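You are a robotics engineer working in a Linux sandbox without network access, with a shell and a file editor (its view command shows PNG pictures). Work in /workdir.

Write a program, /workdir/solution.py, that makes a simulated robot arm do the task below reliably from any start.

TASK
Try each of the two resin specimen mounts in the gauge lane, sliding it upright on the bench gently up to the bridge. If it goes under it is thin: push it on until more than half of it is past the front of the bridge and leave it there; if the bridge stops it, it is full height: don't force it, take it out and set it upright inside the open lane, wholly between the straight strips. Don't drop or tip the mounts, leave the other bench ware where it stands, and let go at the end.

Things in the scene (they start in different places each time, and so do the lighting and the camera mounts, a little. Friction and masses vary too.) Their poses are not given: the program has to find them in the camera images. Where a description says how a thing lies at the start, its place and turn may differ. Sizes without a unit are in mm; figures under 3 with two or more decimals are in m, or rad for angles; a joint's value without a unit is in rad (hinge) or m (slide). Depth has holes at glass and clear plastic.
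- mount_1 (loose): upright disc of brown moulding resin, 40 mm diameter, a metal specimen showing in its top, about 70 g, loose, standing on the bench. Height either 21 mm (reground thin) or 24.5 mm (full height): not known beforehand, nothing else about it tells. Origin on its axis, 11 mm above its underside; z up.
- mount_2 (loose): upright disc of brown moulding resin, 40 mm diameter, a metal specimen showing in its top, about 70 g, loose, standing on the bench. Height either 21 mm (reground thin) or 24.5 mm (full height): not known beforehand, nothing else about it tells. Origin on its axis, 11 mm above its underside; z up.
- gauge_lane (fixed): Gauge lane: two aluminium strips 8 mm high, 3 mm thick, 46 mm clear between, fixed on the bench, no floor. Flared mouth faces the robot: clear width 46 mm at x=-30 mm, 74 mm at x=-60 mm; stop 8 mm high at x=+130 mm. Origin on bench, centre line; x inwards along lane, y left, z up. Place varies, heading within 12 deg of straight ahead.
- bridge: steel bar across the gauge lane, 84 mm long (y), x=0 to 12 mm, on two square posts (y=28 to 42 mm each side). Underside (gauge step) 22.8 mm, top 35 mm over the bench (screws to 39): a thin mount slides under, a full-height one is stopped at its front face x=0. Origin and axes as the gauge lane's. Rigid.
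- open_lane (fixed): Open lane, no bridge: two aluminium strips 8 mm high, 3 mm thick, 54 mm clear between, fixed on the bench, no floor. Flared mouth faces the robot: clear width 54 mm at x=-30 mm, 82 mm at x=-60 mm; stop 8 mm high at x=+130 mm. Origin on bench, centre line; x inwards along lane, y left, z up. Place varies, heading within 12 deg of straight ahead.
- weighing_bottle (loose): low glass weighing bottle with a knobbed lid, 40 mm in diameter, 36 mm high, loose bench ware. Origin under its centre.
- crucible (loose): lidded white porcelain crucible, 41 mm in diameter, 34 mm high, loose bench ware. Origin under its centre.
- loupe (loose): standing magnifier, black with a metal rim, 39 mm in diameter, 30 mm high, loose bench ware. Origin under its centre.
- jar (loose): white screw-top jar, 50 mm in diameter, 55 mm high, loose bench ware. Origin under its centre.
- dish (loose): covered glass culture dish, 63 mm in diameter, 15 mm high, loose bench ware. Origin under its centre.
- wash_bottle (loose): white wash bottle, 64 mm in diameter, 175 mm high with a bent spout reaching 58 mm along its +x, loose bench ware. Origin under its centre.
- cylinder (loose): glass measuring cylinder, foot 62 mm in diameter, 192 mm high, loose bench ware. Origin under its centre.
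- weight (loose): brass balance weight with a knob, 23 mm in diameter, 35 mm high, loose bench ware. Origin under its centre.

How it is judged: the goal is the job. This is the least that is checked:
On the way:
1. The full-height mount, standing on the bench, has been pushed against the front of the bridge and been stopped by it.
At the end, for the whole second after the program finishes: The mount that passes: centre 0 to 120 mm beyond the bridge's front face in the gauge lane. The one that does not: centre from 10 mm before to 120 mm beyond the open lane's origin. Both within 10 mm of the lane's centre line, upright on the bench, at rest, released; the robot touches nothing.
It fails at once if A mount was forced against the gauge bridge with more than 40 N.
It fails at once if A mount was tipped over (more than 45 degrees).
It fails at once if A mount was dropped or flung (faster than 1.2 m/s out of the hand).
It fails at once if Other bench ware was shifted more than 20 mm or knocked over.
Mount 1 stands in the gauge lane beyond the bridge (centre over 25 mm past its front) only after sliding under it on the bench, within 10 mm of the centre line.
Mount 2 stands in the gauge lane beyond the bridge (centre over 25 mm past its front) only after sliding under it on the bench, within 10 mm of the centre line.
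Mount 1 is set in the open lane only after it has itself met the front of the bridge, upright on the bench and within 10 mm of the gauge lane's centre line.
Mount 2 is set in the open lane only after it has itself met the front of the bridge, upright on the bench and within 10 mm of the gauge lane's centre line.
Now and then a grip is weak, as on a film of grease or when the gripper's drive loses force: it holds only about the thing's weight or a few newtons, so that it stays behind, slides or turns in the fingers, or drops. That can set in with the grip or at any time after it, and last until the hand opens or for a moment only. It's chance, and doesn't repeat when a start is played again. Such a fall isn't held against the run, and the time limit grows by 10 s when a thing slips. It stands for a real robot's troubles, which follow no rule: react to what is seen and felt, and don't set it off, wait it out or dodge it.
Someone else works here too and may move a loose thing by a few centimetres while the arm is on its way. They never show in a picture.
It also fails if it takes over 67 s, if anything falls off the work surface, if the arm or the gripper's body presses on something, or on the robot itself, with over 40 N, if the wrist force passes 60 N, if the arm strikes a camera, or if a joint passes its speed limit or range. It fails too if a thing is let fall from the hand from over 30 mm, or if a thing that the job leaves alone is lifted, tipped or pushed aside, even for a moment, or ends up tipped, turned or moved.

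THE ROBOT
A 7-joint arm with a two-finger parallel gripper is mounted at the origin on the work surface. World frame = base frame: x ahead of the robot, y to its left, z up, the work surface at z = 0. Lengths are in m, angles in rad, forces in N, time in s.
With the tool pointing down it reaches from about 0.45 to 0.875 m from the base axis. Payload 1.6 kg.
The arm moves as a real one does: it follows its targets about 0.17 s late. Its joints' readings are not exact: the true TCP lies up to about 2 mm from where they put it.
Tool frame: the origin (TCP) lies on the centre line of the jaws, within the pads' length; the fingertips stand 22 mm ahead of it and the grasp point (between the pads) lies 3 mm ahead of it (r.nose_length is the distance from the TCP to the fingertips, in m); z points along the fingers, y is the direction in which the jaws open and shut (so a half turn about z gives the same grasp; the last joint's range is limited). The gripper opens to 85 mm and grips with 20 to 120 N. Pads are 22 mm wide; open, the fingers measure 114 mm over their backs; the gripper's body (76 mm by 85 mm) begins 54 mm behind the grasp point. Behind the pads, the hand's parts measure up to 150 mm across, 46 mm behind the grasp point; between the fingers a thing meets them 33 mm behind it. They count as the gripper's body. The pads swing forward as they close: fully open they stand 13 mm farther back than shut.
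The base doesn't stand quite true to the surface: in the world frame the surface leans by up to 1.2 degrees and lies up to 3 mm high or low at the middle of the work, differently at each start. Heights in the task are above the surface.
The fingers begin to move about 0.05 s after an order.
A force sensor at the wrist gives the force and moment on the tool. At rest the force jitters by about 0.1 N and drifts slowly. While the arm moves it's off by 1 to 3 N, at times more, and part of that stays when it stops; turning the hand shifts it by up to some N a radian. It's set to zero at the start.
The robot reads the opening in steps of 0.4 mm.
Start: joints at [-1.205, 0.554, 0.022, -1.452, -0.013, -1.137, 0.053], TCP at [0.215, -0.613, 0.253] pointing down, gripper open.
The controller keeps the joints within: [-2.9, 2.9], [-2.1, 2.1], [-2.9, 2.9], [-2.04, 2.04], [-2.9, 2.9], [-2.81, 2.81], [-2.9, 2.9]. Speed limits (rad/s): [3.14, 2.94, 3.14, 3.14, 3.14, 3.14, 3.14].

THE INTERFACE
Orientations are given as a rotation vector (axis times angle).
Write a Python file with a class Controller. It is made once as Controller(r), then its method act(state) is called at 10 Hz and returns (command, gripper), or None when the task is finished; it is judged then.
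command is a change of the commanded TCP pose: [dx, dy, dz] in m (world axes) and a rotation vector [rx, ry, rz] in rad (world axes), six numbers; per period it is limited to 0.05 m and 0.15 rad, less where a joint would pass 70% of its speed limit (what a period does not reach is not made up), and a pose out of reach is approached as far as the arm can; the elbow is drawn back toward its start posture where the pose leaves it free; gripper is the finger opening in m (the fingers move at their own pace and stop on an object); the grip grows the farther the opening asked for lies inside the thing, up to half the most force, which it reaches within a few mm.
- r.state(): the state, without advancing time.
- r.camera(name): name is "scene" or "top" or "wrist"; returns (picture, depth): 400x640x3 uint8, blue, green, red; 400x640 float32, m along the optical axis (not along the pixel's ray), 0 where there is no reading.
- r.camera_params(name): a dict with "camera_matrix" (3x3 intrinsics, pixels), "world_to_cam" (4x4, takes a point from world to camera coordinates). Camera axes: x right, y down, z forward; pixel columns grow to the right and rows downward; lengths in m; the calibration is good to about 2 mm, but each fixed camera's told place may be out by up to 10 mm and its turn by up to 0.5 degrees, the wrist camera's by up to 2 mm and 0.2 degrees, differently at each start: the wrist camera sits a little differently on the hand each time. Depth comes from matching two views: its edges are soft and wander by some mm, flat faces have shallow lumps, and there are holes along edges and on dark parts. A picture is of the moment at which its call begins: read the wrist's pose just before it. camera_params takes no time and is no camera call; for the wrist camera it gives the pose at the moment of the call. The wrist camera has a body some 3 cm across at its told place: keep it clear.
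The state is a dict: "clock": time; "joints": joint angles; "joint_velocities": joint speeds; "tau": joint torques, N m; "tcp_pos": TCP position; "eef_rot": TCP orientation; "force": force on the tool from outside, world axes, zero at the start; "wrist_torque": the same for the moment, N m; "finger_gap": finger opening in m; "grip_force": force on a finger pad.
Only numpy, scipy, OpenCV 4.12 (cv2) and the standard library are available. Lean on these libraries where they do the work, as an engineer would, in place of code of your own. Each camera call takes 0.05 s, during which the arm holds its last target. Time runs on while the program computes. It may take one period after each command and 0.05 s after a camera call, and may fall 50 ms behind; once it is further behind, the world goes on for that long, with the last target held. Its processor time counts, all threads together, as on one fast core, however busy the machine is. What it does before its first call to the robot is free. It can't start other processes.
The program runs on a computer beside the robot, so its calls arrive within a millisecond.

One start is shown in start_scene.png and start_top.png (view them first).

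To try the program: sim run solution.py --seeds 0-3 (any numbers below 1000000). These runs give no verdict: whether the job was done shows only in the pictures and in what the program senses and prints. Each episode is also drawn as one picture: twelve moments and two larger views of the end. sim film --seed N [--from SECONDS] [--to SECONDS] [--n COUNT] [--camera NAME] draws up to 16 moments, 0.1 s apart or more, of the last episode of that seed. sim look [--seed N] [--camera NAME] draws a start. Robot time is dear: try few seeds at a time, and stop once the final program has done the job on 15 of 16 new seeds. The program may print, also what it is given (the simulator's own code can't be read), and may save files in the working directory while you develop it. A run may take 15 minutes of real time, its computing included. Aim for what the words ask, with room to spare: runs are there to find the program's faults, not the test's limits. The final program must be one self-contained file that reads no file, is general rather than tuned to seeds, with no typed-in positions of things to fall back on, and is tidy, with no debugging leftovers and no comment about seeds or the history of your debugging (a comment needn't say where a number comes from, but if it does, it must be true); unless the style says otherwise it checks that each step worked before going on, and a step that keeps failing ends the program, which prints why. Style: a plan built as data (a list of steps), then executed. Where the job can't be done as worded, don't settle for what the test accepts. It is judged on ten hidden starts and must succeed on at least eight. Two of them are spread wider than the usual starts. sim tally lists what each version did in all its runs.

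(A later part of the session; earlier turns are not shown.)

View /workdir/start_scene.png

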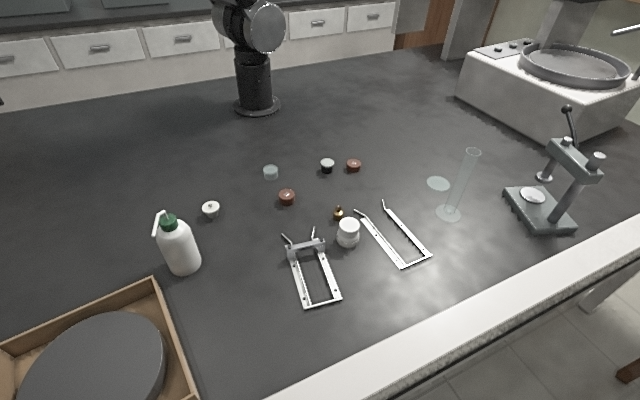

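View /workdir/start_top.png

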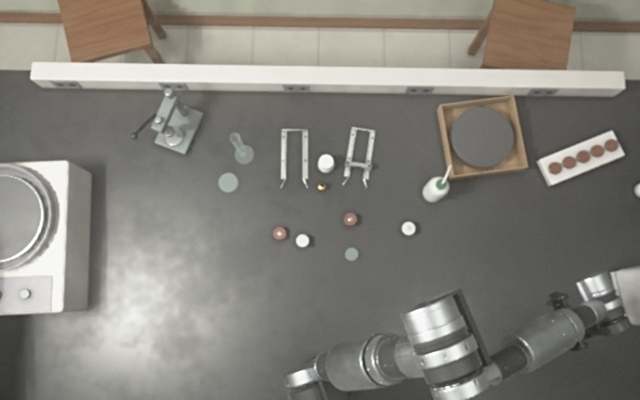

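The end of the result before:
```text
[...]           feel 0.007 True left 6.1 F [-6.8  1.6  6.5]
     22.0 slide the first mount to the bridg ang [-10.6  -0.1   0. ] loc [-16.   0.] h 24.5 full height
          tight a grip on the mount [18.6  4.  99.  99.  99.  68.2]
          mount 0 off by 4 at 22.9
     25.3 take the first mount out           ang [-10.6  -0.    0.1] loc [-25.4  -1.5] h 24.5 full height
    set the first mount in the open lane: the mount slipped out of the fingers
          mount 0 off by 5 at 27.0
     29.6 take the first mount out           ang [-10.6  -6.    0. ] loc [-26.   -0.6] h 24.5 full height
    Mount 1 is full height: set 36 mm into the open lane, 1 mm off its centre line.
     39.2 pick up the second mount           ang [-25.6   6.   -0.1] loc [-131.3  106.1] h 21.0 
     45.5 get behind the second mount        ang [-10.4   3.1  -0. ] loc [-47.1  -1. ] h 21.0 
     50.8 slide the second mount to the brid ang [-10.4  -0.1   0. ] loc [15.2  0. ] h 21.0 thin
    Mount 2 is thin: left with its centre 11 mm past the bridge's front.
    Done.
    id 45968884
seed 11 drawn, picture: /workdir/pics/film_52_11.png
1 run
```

```bash
cd /workdir; sim run solution.py --seeds 2000-2007 | tee f1.log
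```

```text
seed 2000: ran (46.16 s, 0.16 s of it while the program computed)
  peaks (forces smoothed over 0.04 s; joint_speed as a share of its limit): {'wrist_N': 10.22, 'joint_speed': 0.42}; upsets: ['mount_1 was moved 18 mm at 1.1 s']
  printed:
    Mount 1 is full height: set 36 mm into the open lane, 0 mm off its centre line.
    Mount 2 is thin: left with its centre 12 mm past the bridge's front.
    Done.
seed 2001: ran (44.01 s, 0.26 s of it while the program computed)
  peaks (forces smoothed over 0.04 s; joint_speed as a share of its limit): {'wrist_N': 12.81, 'joint_speed': 0.24}
  printed:
    Mount 1 is full height: set 36 mm into the open lane, 1 mm off its centre line.
    Mount 2 is thin: left with its centre 11 mm past the bridge's front.
    Done.
seed 2002: ran (44.46 s, 0.21 s of it while the program computed)
  peaks (forces smoothed over 0.04 s; joint_speed as a share of its limit): {'wrist_N': 13.01, 'joint_speed': 0.43}
  printed:
    Mount 1 is full height: set 37 mm into the open lane, 0 mm off its centre line.
    Mount 2 is thin: left with its centre 13 mm past the bridge's front.
    Done.
seed 2003: ran (43.54 s, 0.19 s of it while the program computed)
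  peaks (forces smoothed over 0.04 s; joint_speed as a share of its limit): {'wrist_N': 15.1, 'joint_speed': 0.4}
  printed:
    Mount 1 is full height: set 36 mm into the open lane, 2 mm off its centre line.
    Mount 2 is thin: left with its centre 12 mm past the bridge's front.
    Done.
seed 2004: ran (44.65 s, 0.2 s of it while the program computed)
  peaks (forces smoothed over 0.04 s; joint_speed as a share of its limit): {'wrist_N': 12.55, 'joint_speed': 0.44}; upsets: ['mount_1 was moved 35 mm at 1.8 s']
  printed:
    Mount 1 is full height: set 35 mm into the open lane, 1 mm off its centre line.
    Mount 2 is thin: left with its centre 13 mm past the bridge's front.
    Done.
seed 2005: ran (45.39 s, 0.14 s of it while the program computed)
  peaks (forces smoothed over 0.04 s; joint_speed as a share of its limit): {'wrist_N': 14.12, 'joint_speed': 0.28}; upsets: ['mount_1 was moved 27 mm at 22.5 s']
  printed:
    Mount 1 is full height: set 36 mm into the open lane, 1 mm off its centre line.
    Mount 2 is thin: left with its centre 13 mm past the bridge's front.
    Done.
seed 2006: ran (49.79 s, 0.19 s of it while the program computed)
  peaks (forces smoothed over 0.04 s; joint_speed as a share of its limit): {'wrist_N': 12.08, 'joint_speed': 0.39}; upsets: ['mount_1 was moved 24 mm at 26.1 s']
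  printed:
    set the first mount in the open lane: the mount slipped out of the fingers
    Mount 1 is full height: set 35 mm into the open lane, 1 mm off its centre line.
    Mount 2 is thin: left with its centre 12 mm past the bridge's front.
    Done.
seed 2007: ran (45.12 s, 0.12 s of it while the program computed)
  peaks (forces smoothed over 0.04 s; joint_speed as a share of its limit): {'wrist_N': 12.66, 'joint_speed': 0.4}; upsets: ['mount_1 was moved 34 mm at 21.7 s']
  printed:
    Mount 1 is full height: set 35 mm into the open lane, 0 mm off its centre line.
    Mount 2 is thin: left with its centre 11 mm past the bridge's front.
    Done.
seed 2000 drawn, picture: /workdir/pics/film_60_2000.png
seed 2001 drawn, picture: /workdir/pics/film_60_2001.png
seed 2002 drawn, picture: /workdir/pics/film_60_2002.png
seed 2003 drawn, picture: /workdir/pics/film_60_2003.png
seed 2004 drawn, picture: /workdir/pics/film_60_2004.png
seed 2005 drawn, picture: /workdir/pics/film_60_2005.png
seed 2006 drawn, picture: /workdir/pics/film_60_2006.png
seed 2007 drawn, picture: /workdir/pics/film_60_2007.png
8 run
```

```bash
cd /workdir; sim run solution.py --seeds 2008-2015 | tee f2.log | grep -v drawn; python3 - <<'E'
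import re,cv2,numpy as np
for n in (1,2):
    I=[]
    for s,p in re.findall(r'seed (\d+) drawn, picture: (\S+)',open(f'f{n}.log').read()):
        im=cv2.imread(p); a=cv2.resize(im[675:],None,fx=.8,fy=.8); cv2.putText(a,s,(5,350),0,.8,(0,255,255),2); I.append(a)
    cv2.imwrite(f'e{n}.png',np.vstack([np.hstack(I[i:i+2]) for i in range(0,8,2)]))
E
```

View /workdir/e1.png

View /workdir/e2.png

```text
seed 2008: ran (44.72 s, 0.17 s of it while the program computed)
  peaks (forces smoothed over 0.04 s; joint_speed as a share of its limit): {'wrist_N': 13.41, 'joint_speed': 0.24}
  printed:
    Mount 1 is full height: set 35 mm into the open lane, 1 mm off its centre line.
    Mount 2 is thin: left with its centre 11 mm past the bridge's front.
    Done.
seed 2009: ran (48.18 s, 0.28 s of it while the program computed)
  peaks (forces smoothed over 0.04 s; joint_speed as a share of its limit): {'wrist_N': 11.43, 'joint_speed': 0.4}; upsets: ['mount_1 was moved 31 mm at 1.2 s']
  printed:
    Mount 1 is full height: set 37 mm into the open lane, 0 mm off its centre line.
    Mount 2 is thin: left with its centre 11 mm past the bridge's front.
    Done.
seed 2010: ran (43.72 s, 0.17 s of it while the program computed)
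  peaks (forces smoothed over 0.04 s; joint_speed as a share of its limit): {'wrist_N': 12.02, 'joint_speed': 0.27}
  printed:
    Mount 1 is full height: set 36 mm into the open lane, 3 mm off its centre line.
    Mount 2 is thin: left with its centre 12 mm past the bridge's front.
    Done.
seed 2011: ran (50.73 s, 0.18 s of it while the program computed)
  peaks (forces smoothed over 0.04 s; joint_speed as a share of its limit): {'wrist_N': 14.26, 'joint_speed': 0.42}; upsets: ['mount_1 was moved 30 mm at 9.4 s']
  printed:
    get behind the first mount: there is no room for pushing
    Mount 1 is full height: set 36 mm into the open lane, 1 mm off its centre line.
    Mount 2 is thin: left with its centre 14 mm past the bridge's front.
    Done.
seed 2012: ran (45.31 s, 0.16 s of it while the program computed)
  peaks (forces smoothed over 0.04 s; joint_speed as a share of its limit): {'wrist_N': 14.11, 'joint_speed': 0.39}
  printed:
    Mount 1 is full height: set 37 mm into the open lane, 1 mm off its centre line.
    Mount 2 is thin: left with its centre 12 mm past the bridge's front.
    Done.
seed 2013: ran (44.75 s, 0.15 s of it while the program computed)
  peaks (forces smoothed over 0.04 s; joint_speed as a share of its limit): {'wrist_N': 12.59, 'joint_speed': 0.42}; upsets: ['mount_1 was moved 24 mm at 21.7 s']
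  printed:
    Mount 1 is full height: set 37 mm into the open lane, 0 mm off its centre line.
    Mount 2 is thin: left with its centre 13 mm past the bridge's front.
    Done.
seed 2014: ran (43.94 s, 0.09 s of it while the program computed)
  peaks (forces smoothed over 0.04 s; joint_speed as a share of its limit): {'wrist_N': 14.36, 'joint_speed': 0.29}; upsets: ['mount_1 was moved 28 mm at 3.0 s']
  printed:
    Mount 1 is full height: set 35 mm into the open lane, 1 mm off its centre line.
    Mount 2 is thin: left with its centre 13 mm past the bridge's front.
    Done.
seed 2015: ran (49.04 s, 0.24 s of it while the program computed)
  peaks (forces smoothed over 0.04 s; joint_speed as a share of its limit): {'wrist_N': 14.18, 'joint_speed': 0.4}; upsets: ['mount_1 was moved 31 mm at 28.8 s']
  printed:
    Mount 1 is full height: set 36 mm into the open lane, 1 mm off its centre line.
    Mount 2 is thin: left with its centre 12 mm past the bridge's front.
    Done.
8 run
```

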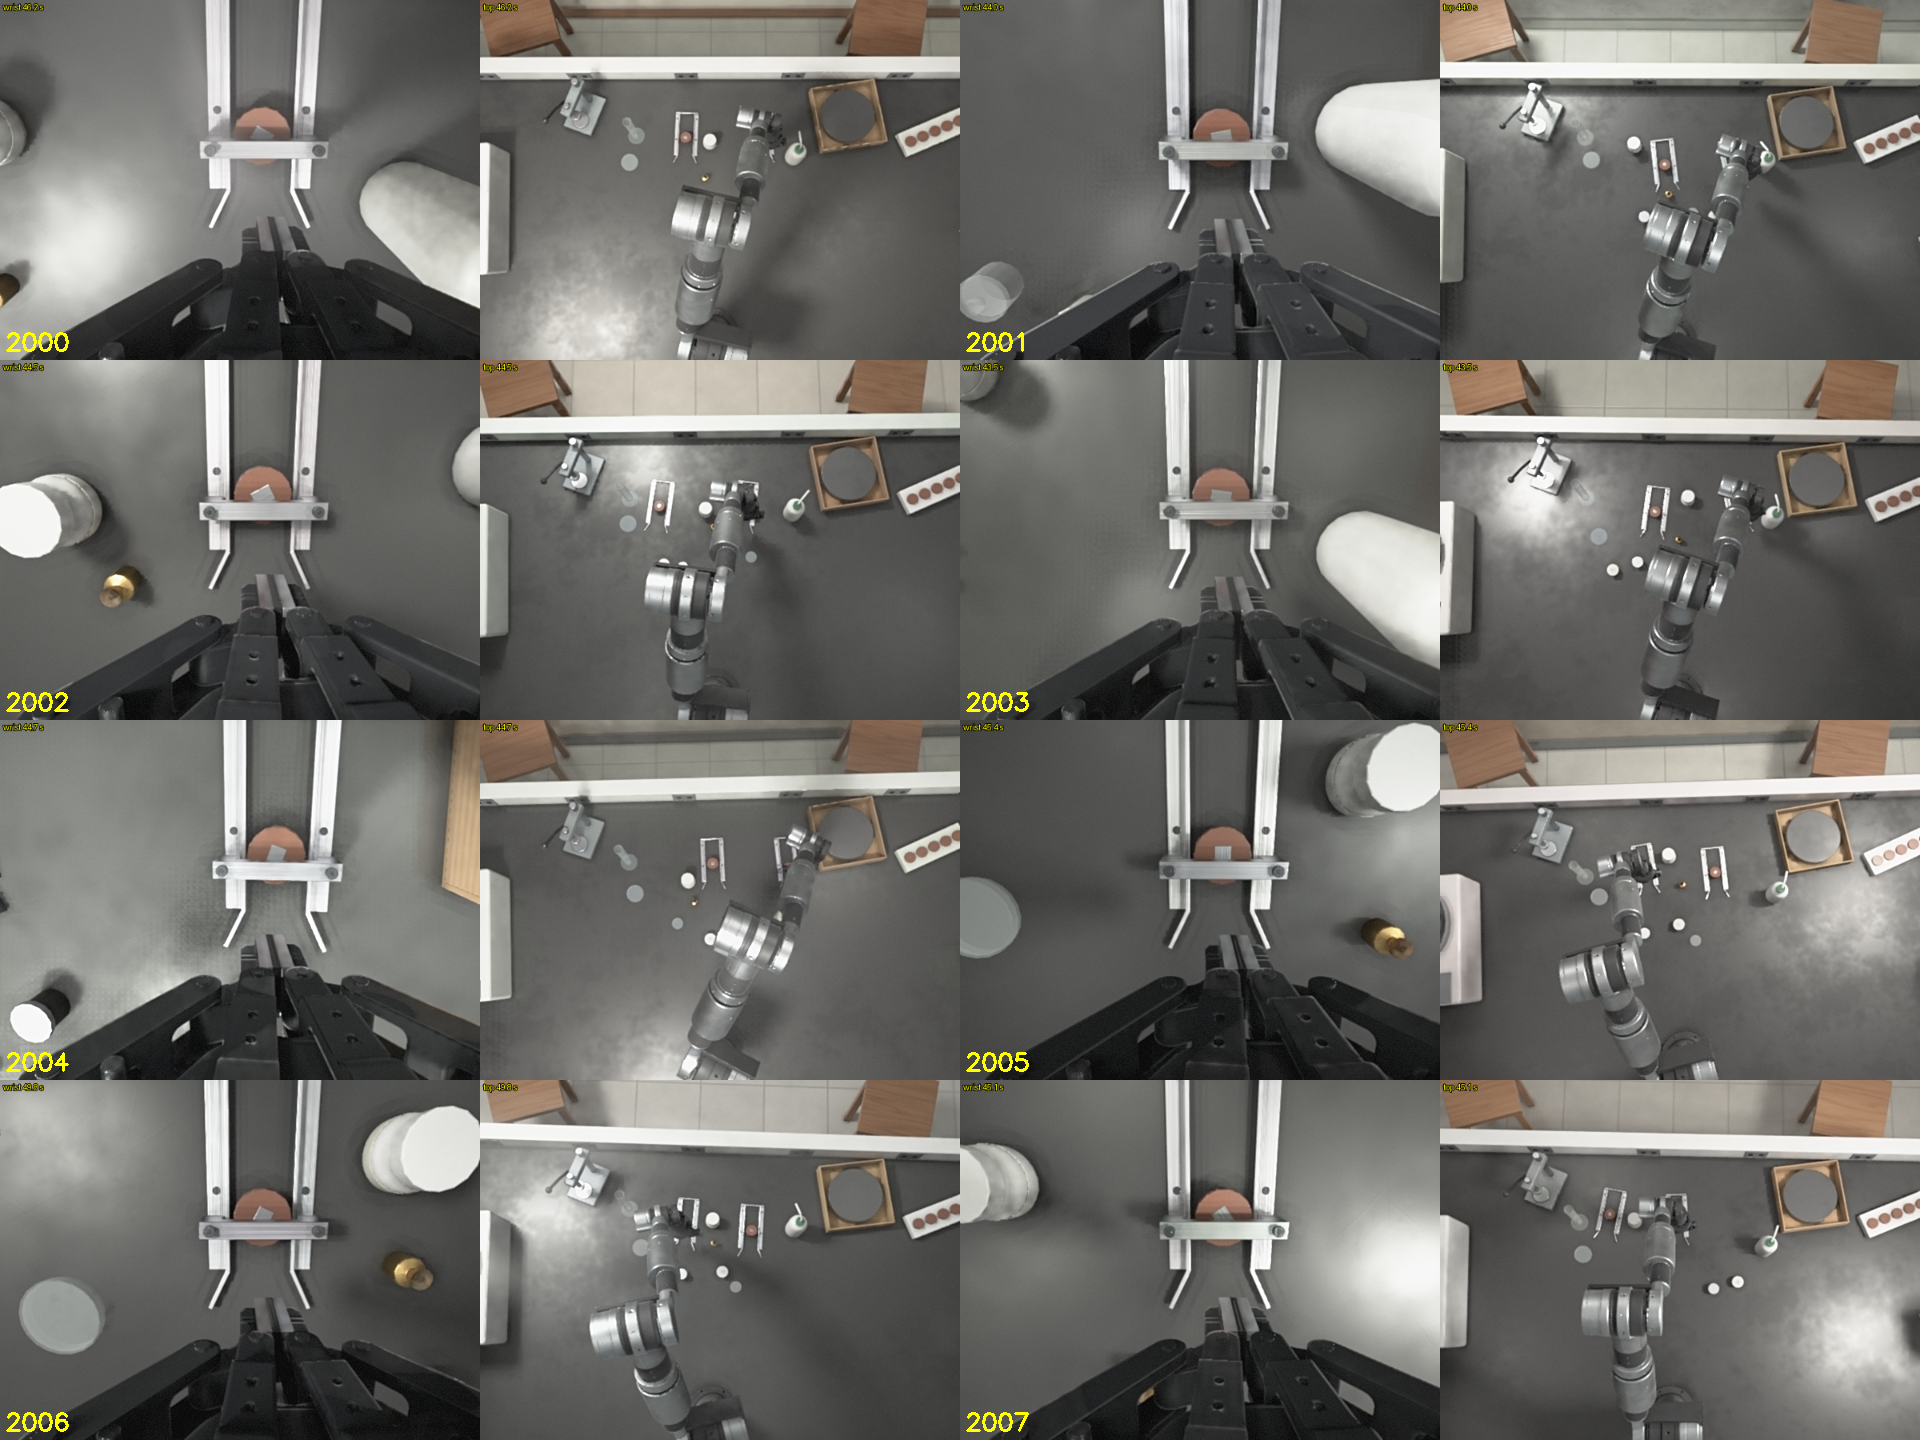

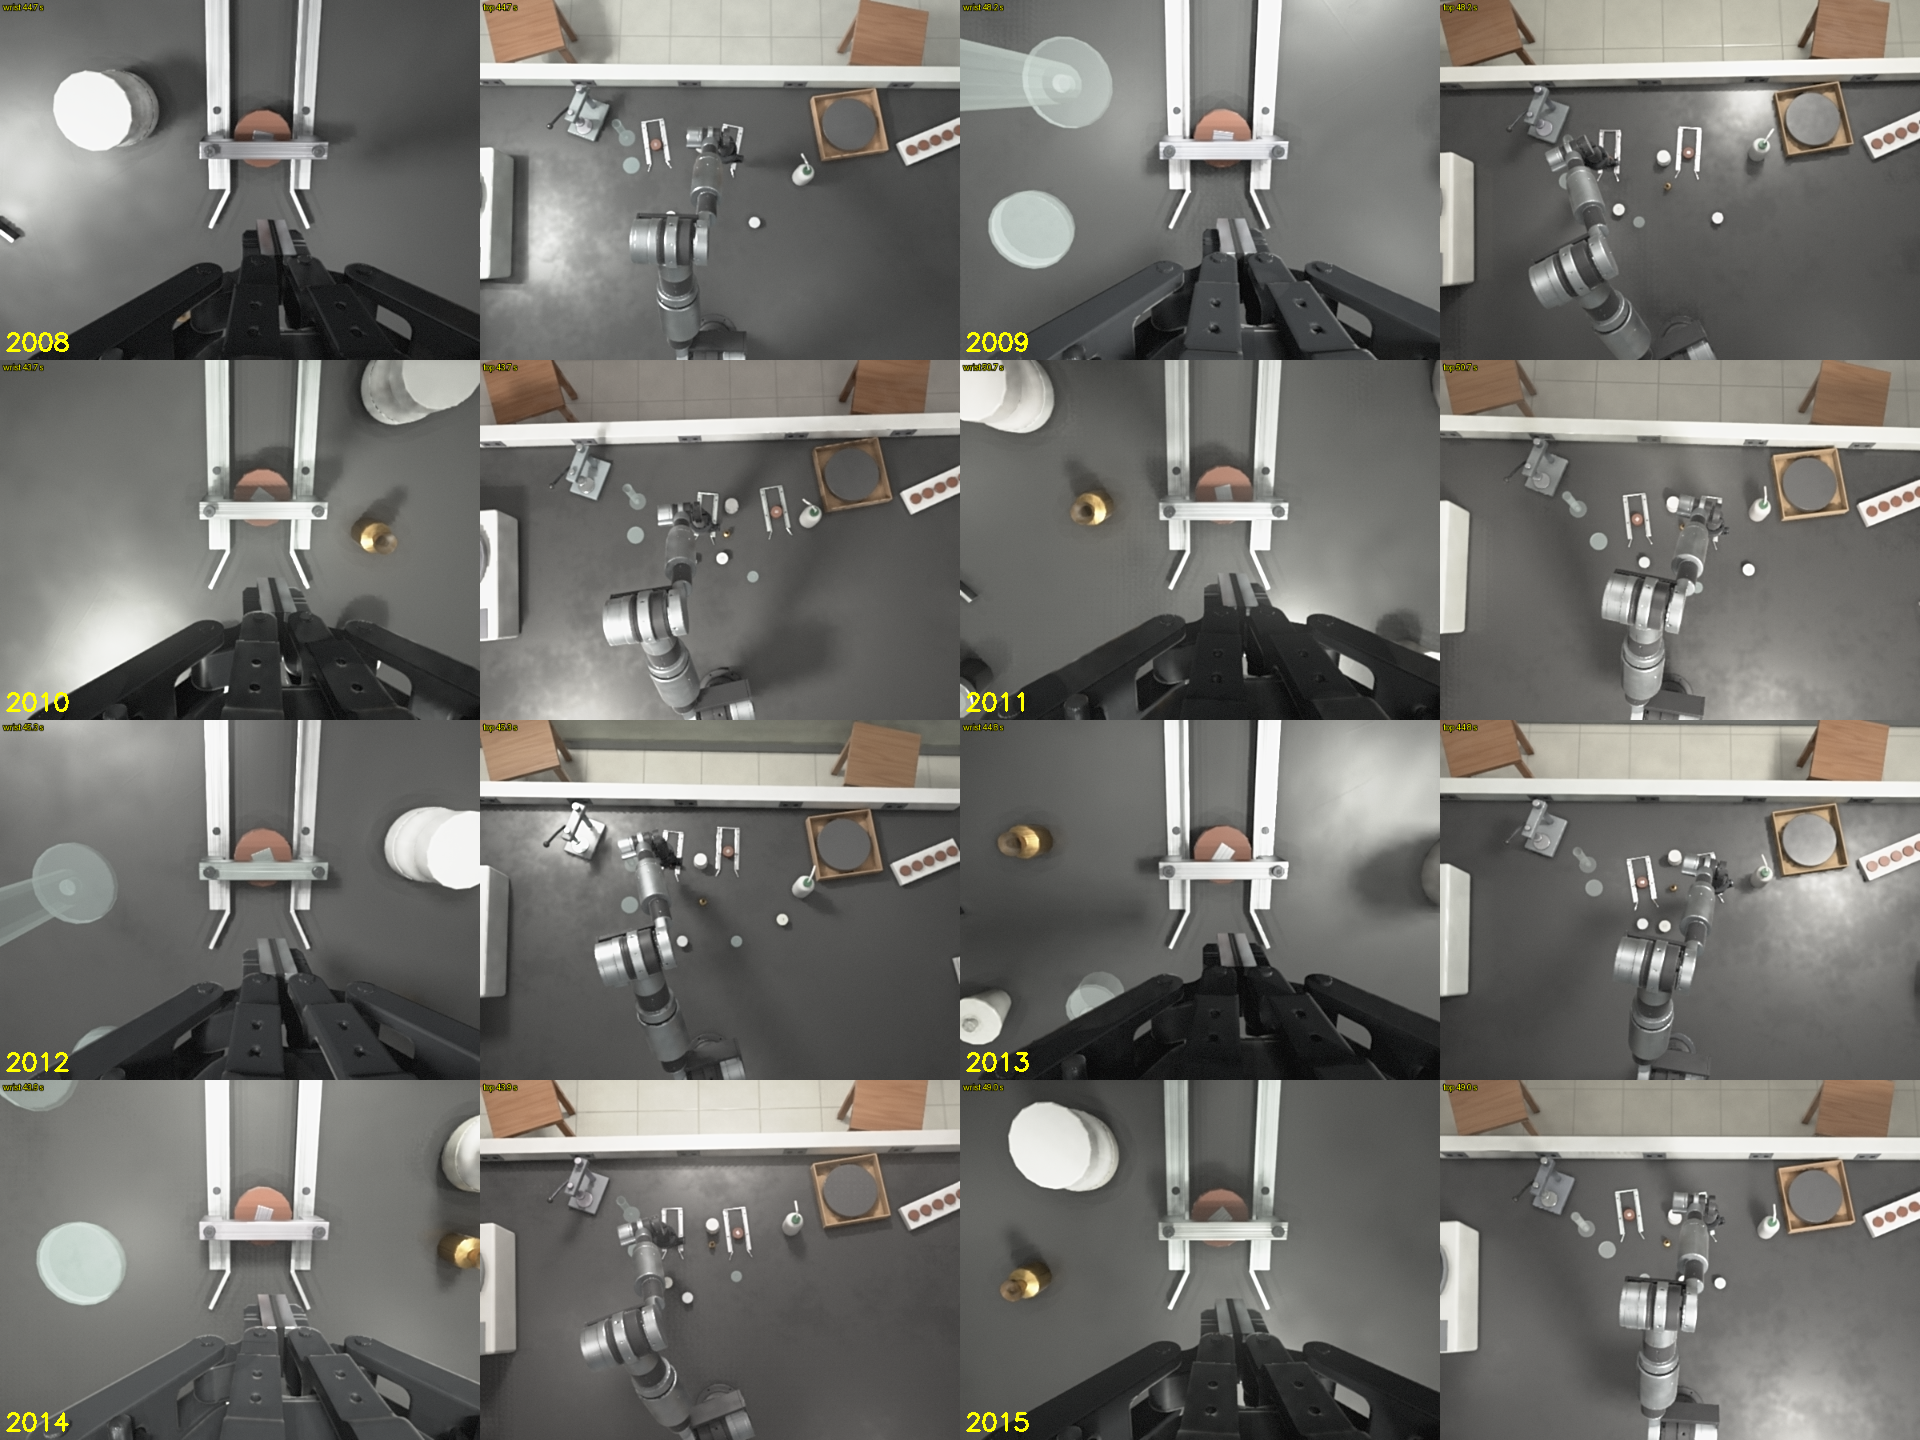

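```bash
cd /workdir; sim film --seed 2011 --from 8.5 --to 22 --n 16 --camera wrist; sim tally | tail -30; grep -n -i "seed\|debug\|open(" solution.py
```

View /workdir/pics/part_2_2011.png

```text
picture: /workdir/pics/part_2_2011.png
versions 1-2: 25 runs
version 3, probe2.py: 2 runs, on seeds 7,14; peak wrist force 2 N, highest fall 0 mm, largest shift of a thing to be left alone 0 mm
version 4, dev.py: 1 runs, on seeds 0; peak wrist force 19 N, highest fall 0 mm, largest shift of a thing to be left alone 0 mm
version 5, dev.py: 3 runs, on seeds 5,14,19; peak wrist force 25 N, highest fall 0 mm, largest shift of a thing to be left alone 0 mm
version 6, dev.py: 1 runs, on seeds 19; peak wrist force 21 N, highest fall 0 mm, largest shift of a thing to be left alone 0 mm
version 7, dev.py: 4 runs, on seeds 11,15-16,19; peak wrist force 23 N, highest fall 0 mm, largest shift of a thing to be left alone 0 mm
version 8, dev.py: 1 runs, on seeds 19; peak wrist force 20 N, highest fall 0 mm, largest shift of a thing to be left alone 0 mm
version 9, dev.py: 2 runs, on seeds 22-23; peak wrist force 23 N, highest fall 0 mm, largest shift of a thing to be left alone 0 mm
version 10, dev.py: 8 runs, on seeds 100-107; peak wrist force 15 N, highest fall 0 mm, largest shift of a thing to be left alone 0 mm
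version 11, dev.py: 3 runs, on seeds 108-110; peak wrist force 15 N, highest fall 41 mm, largest shift of a thing to be left alone 0 mm
version 12, dev.py: 1 runs, on seeds 11; peak wrist force 15 N, highest fall 0 mm, largest shift of a thing to be left alone 0 mm
version 13, dev.py: 1 runs, on seeds 11; peak wrist force 14 N, highest fall 10 mm, largest shift of a thing to be left alone 0 mm
version 14, solution.py as it stands: 16 runs, on seeds 2000-2015; peak wrist force 15 N, highest fall 0 mm, largest shift of a thing to be left alone 0 mm
```

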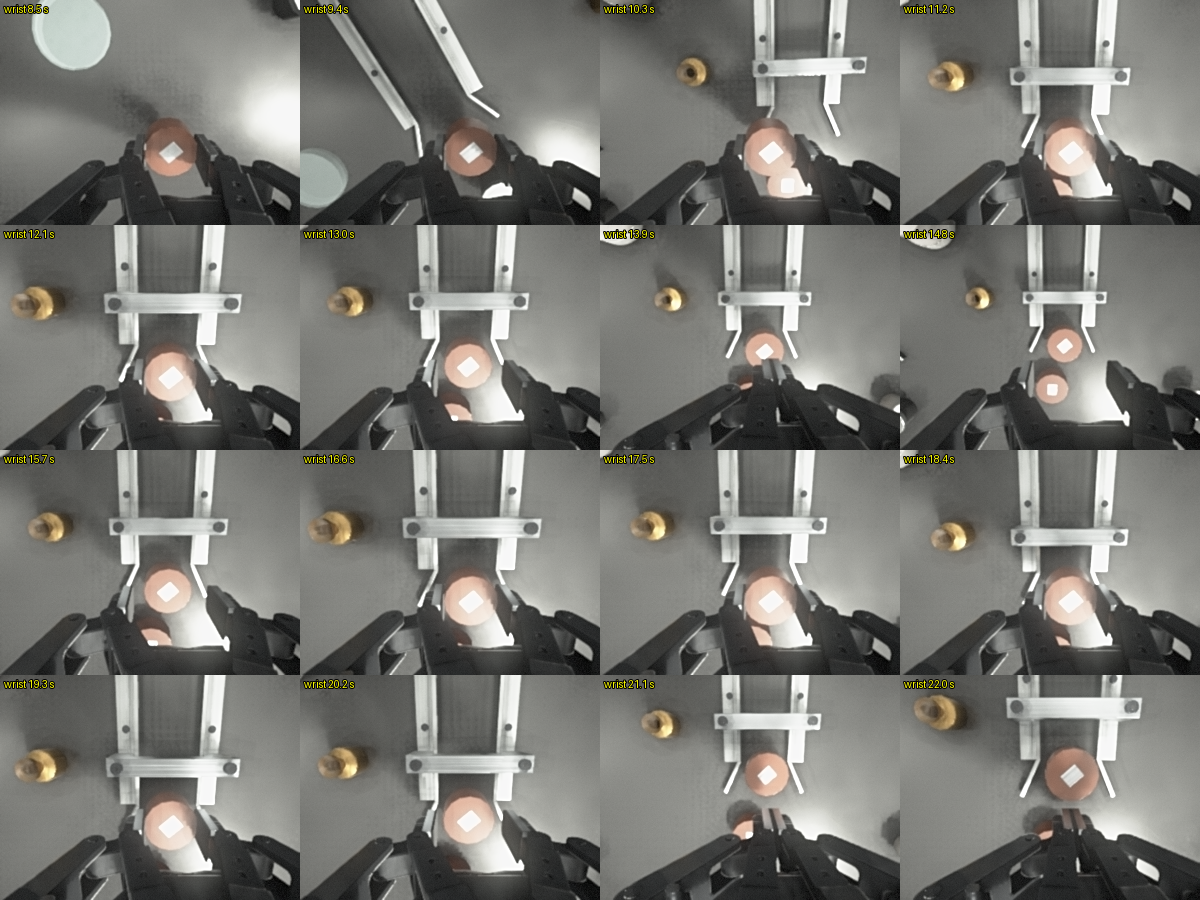

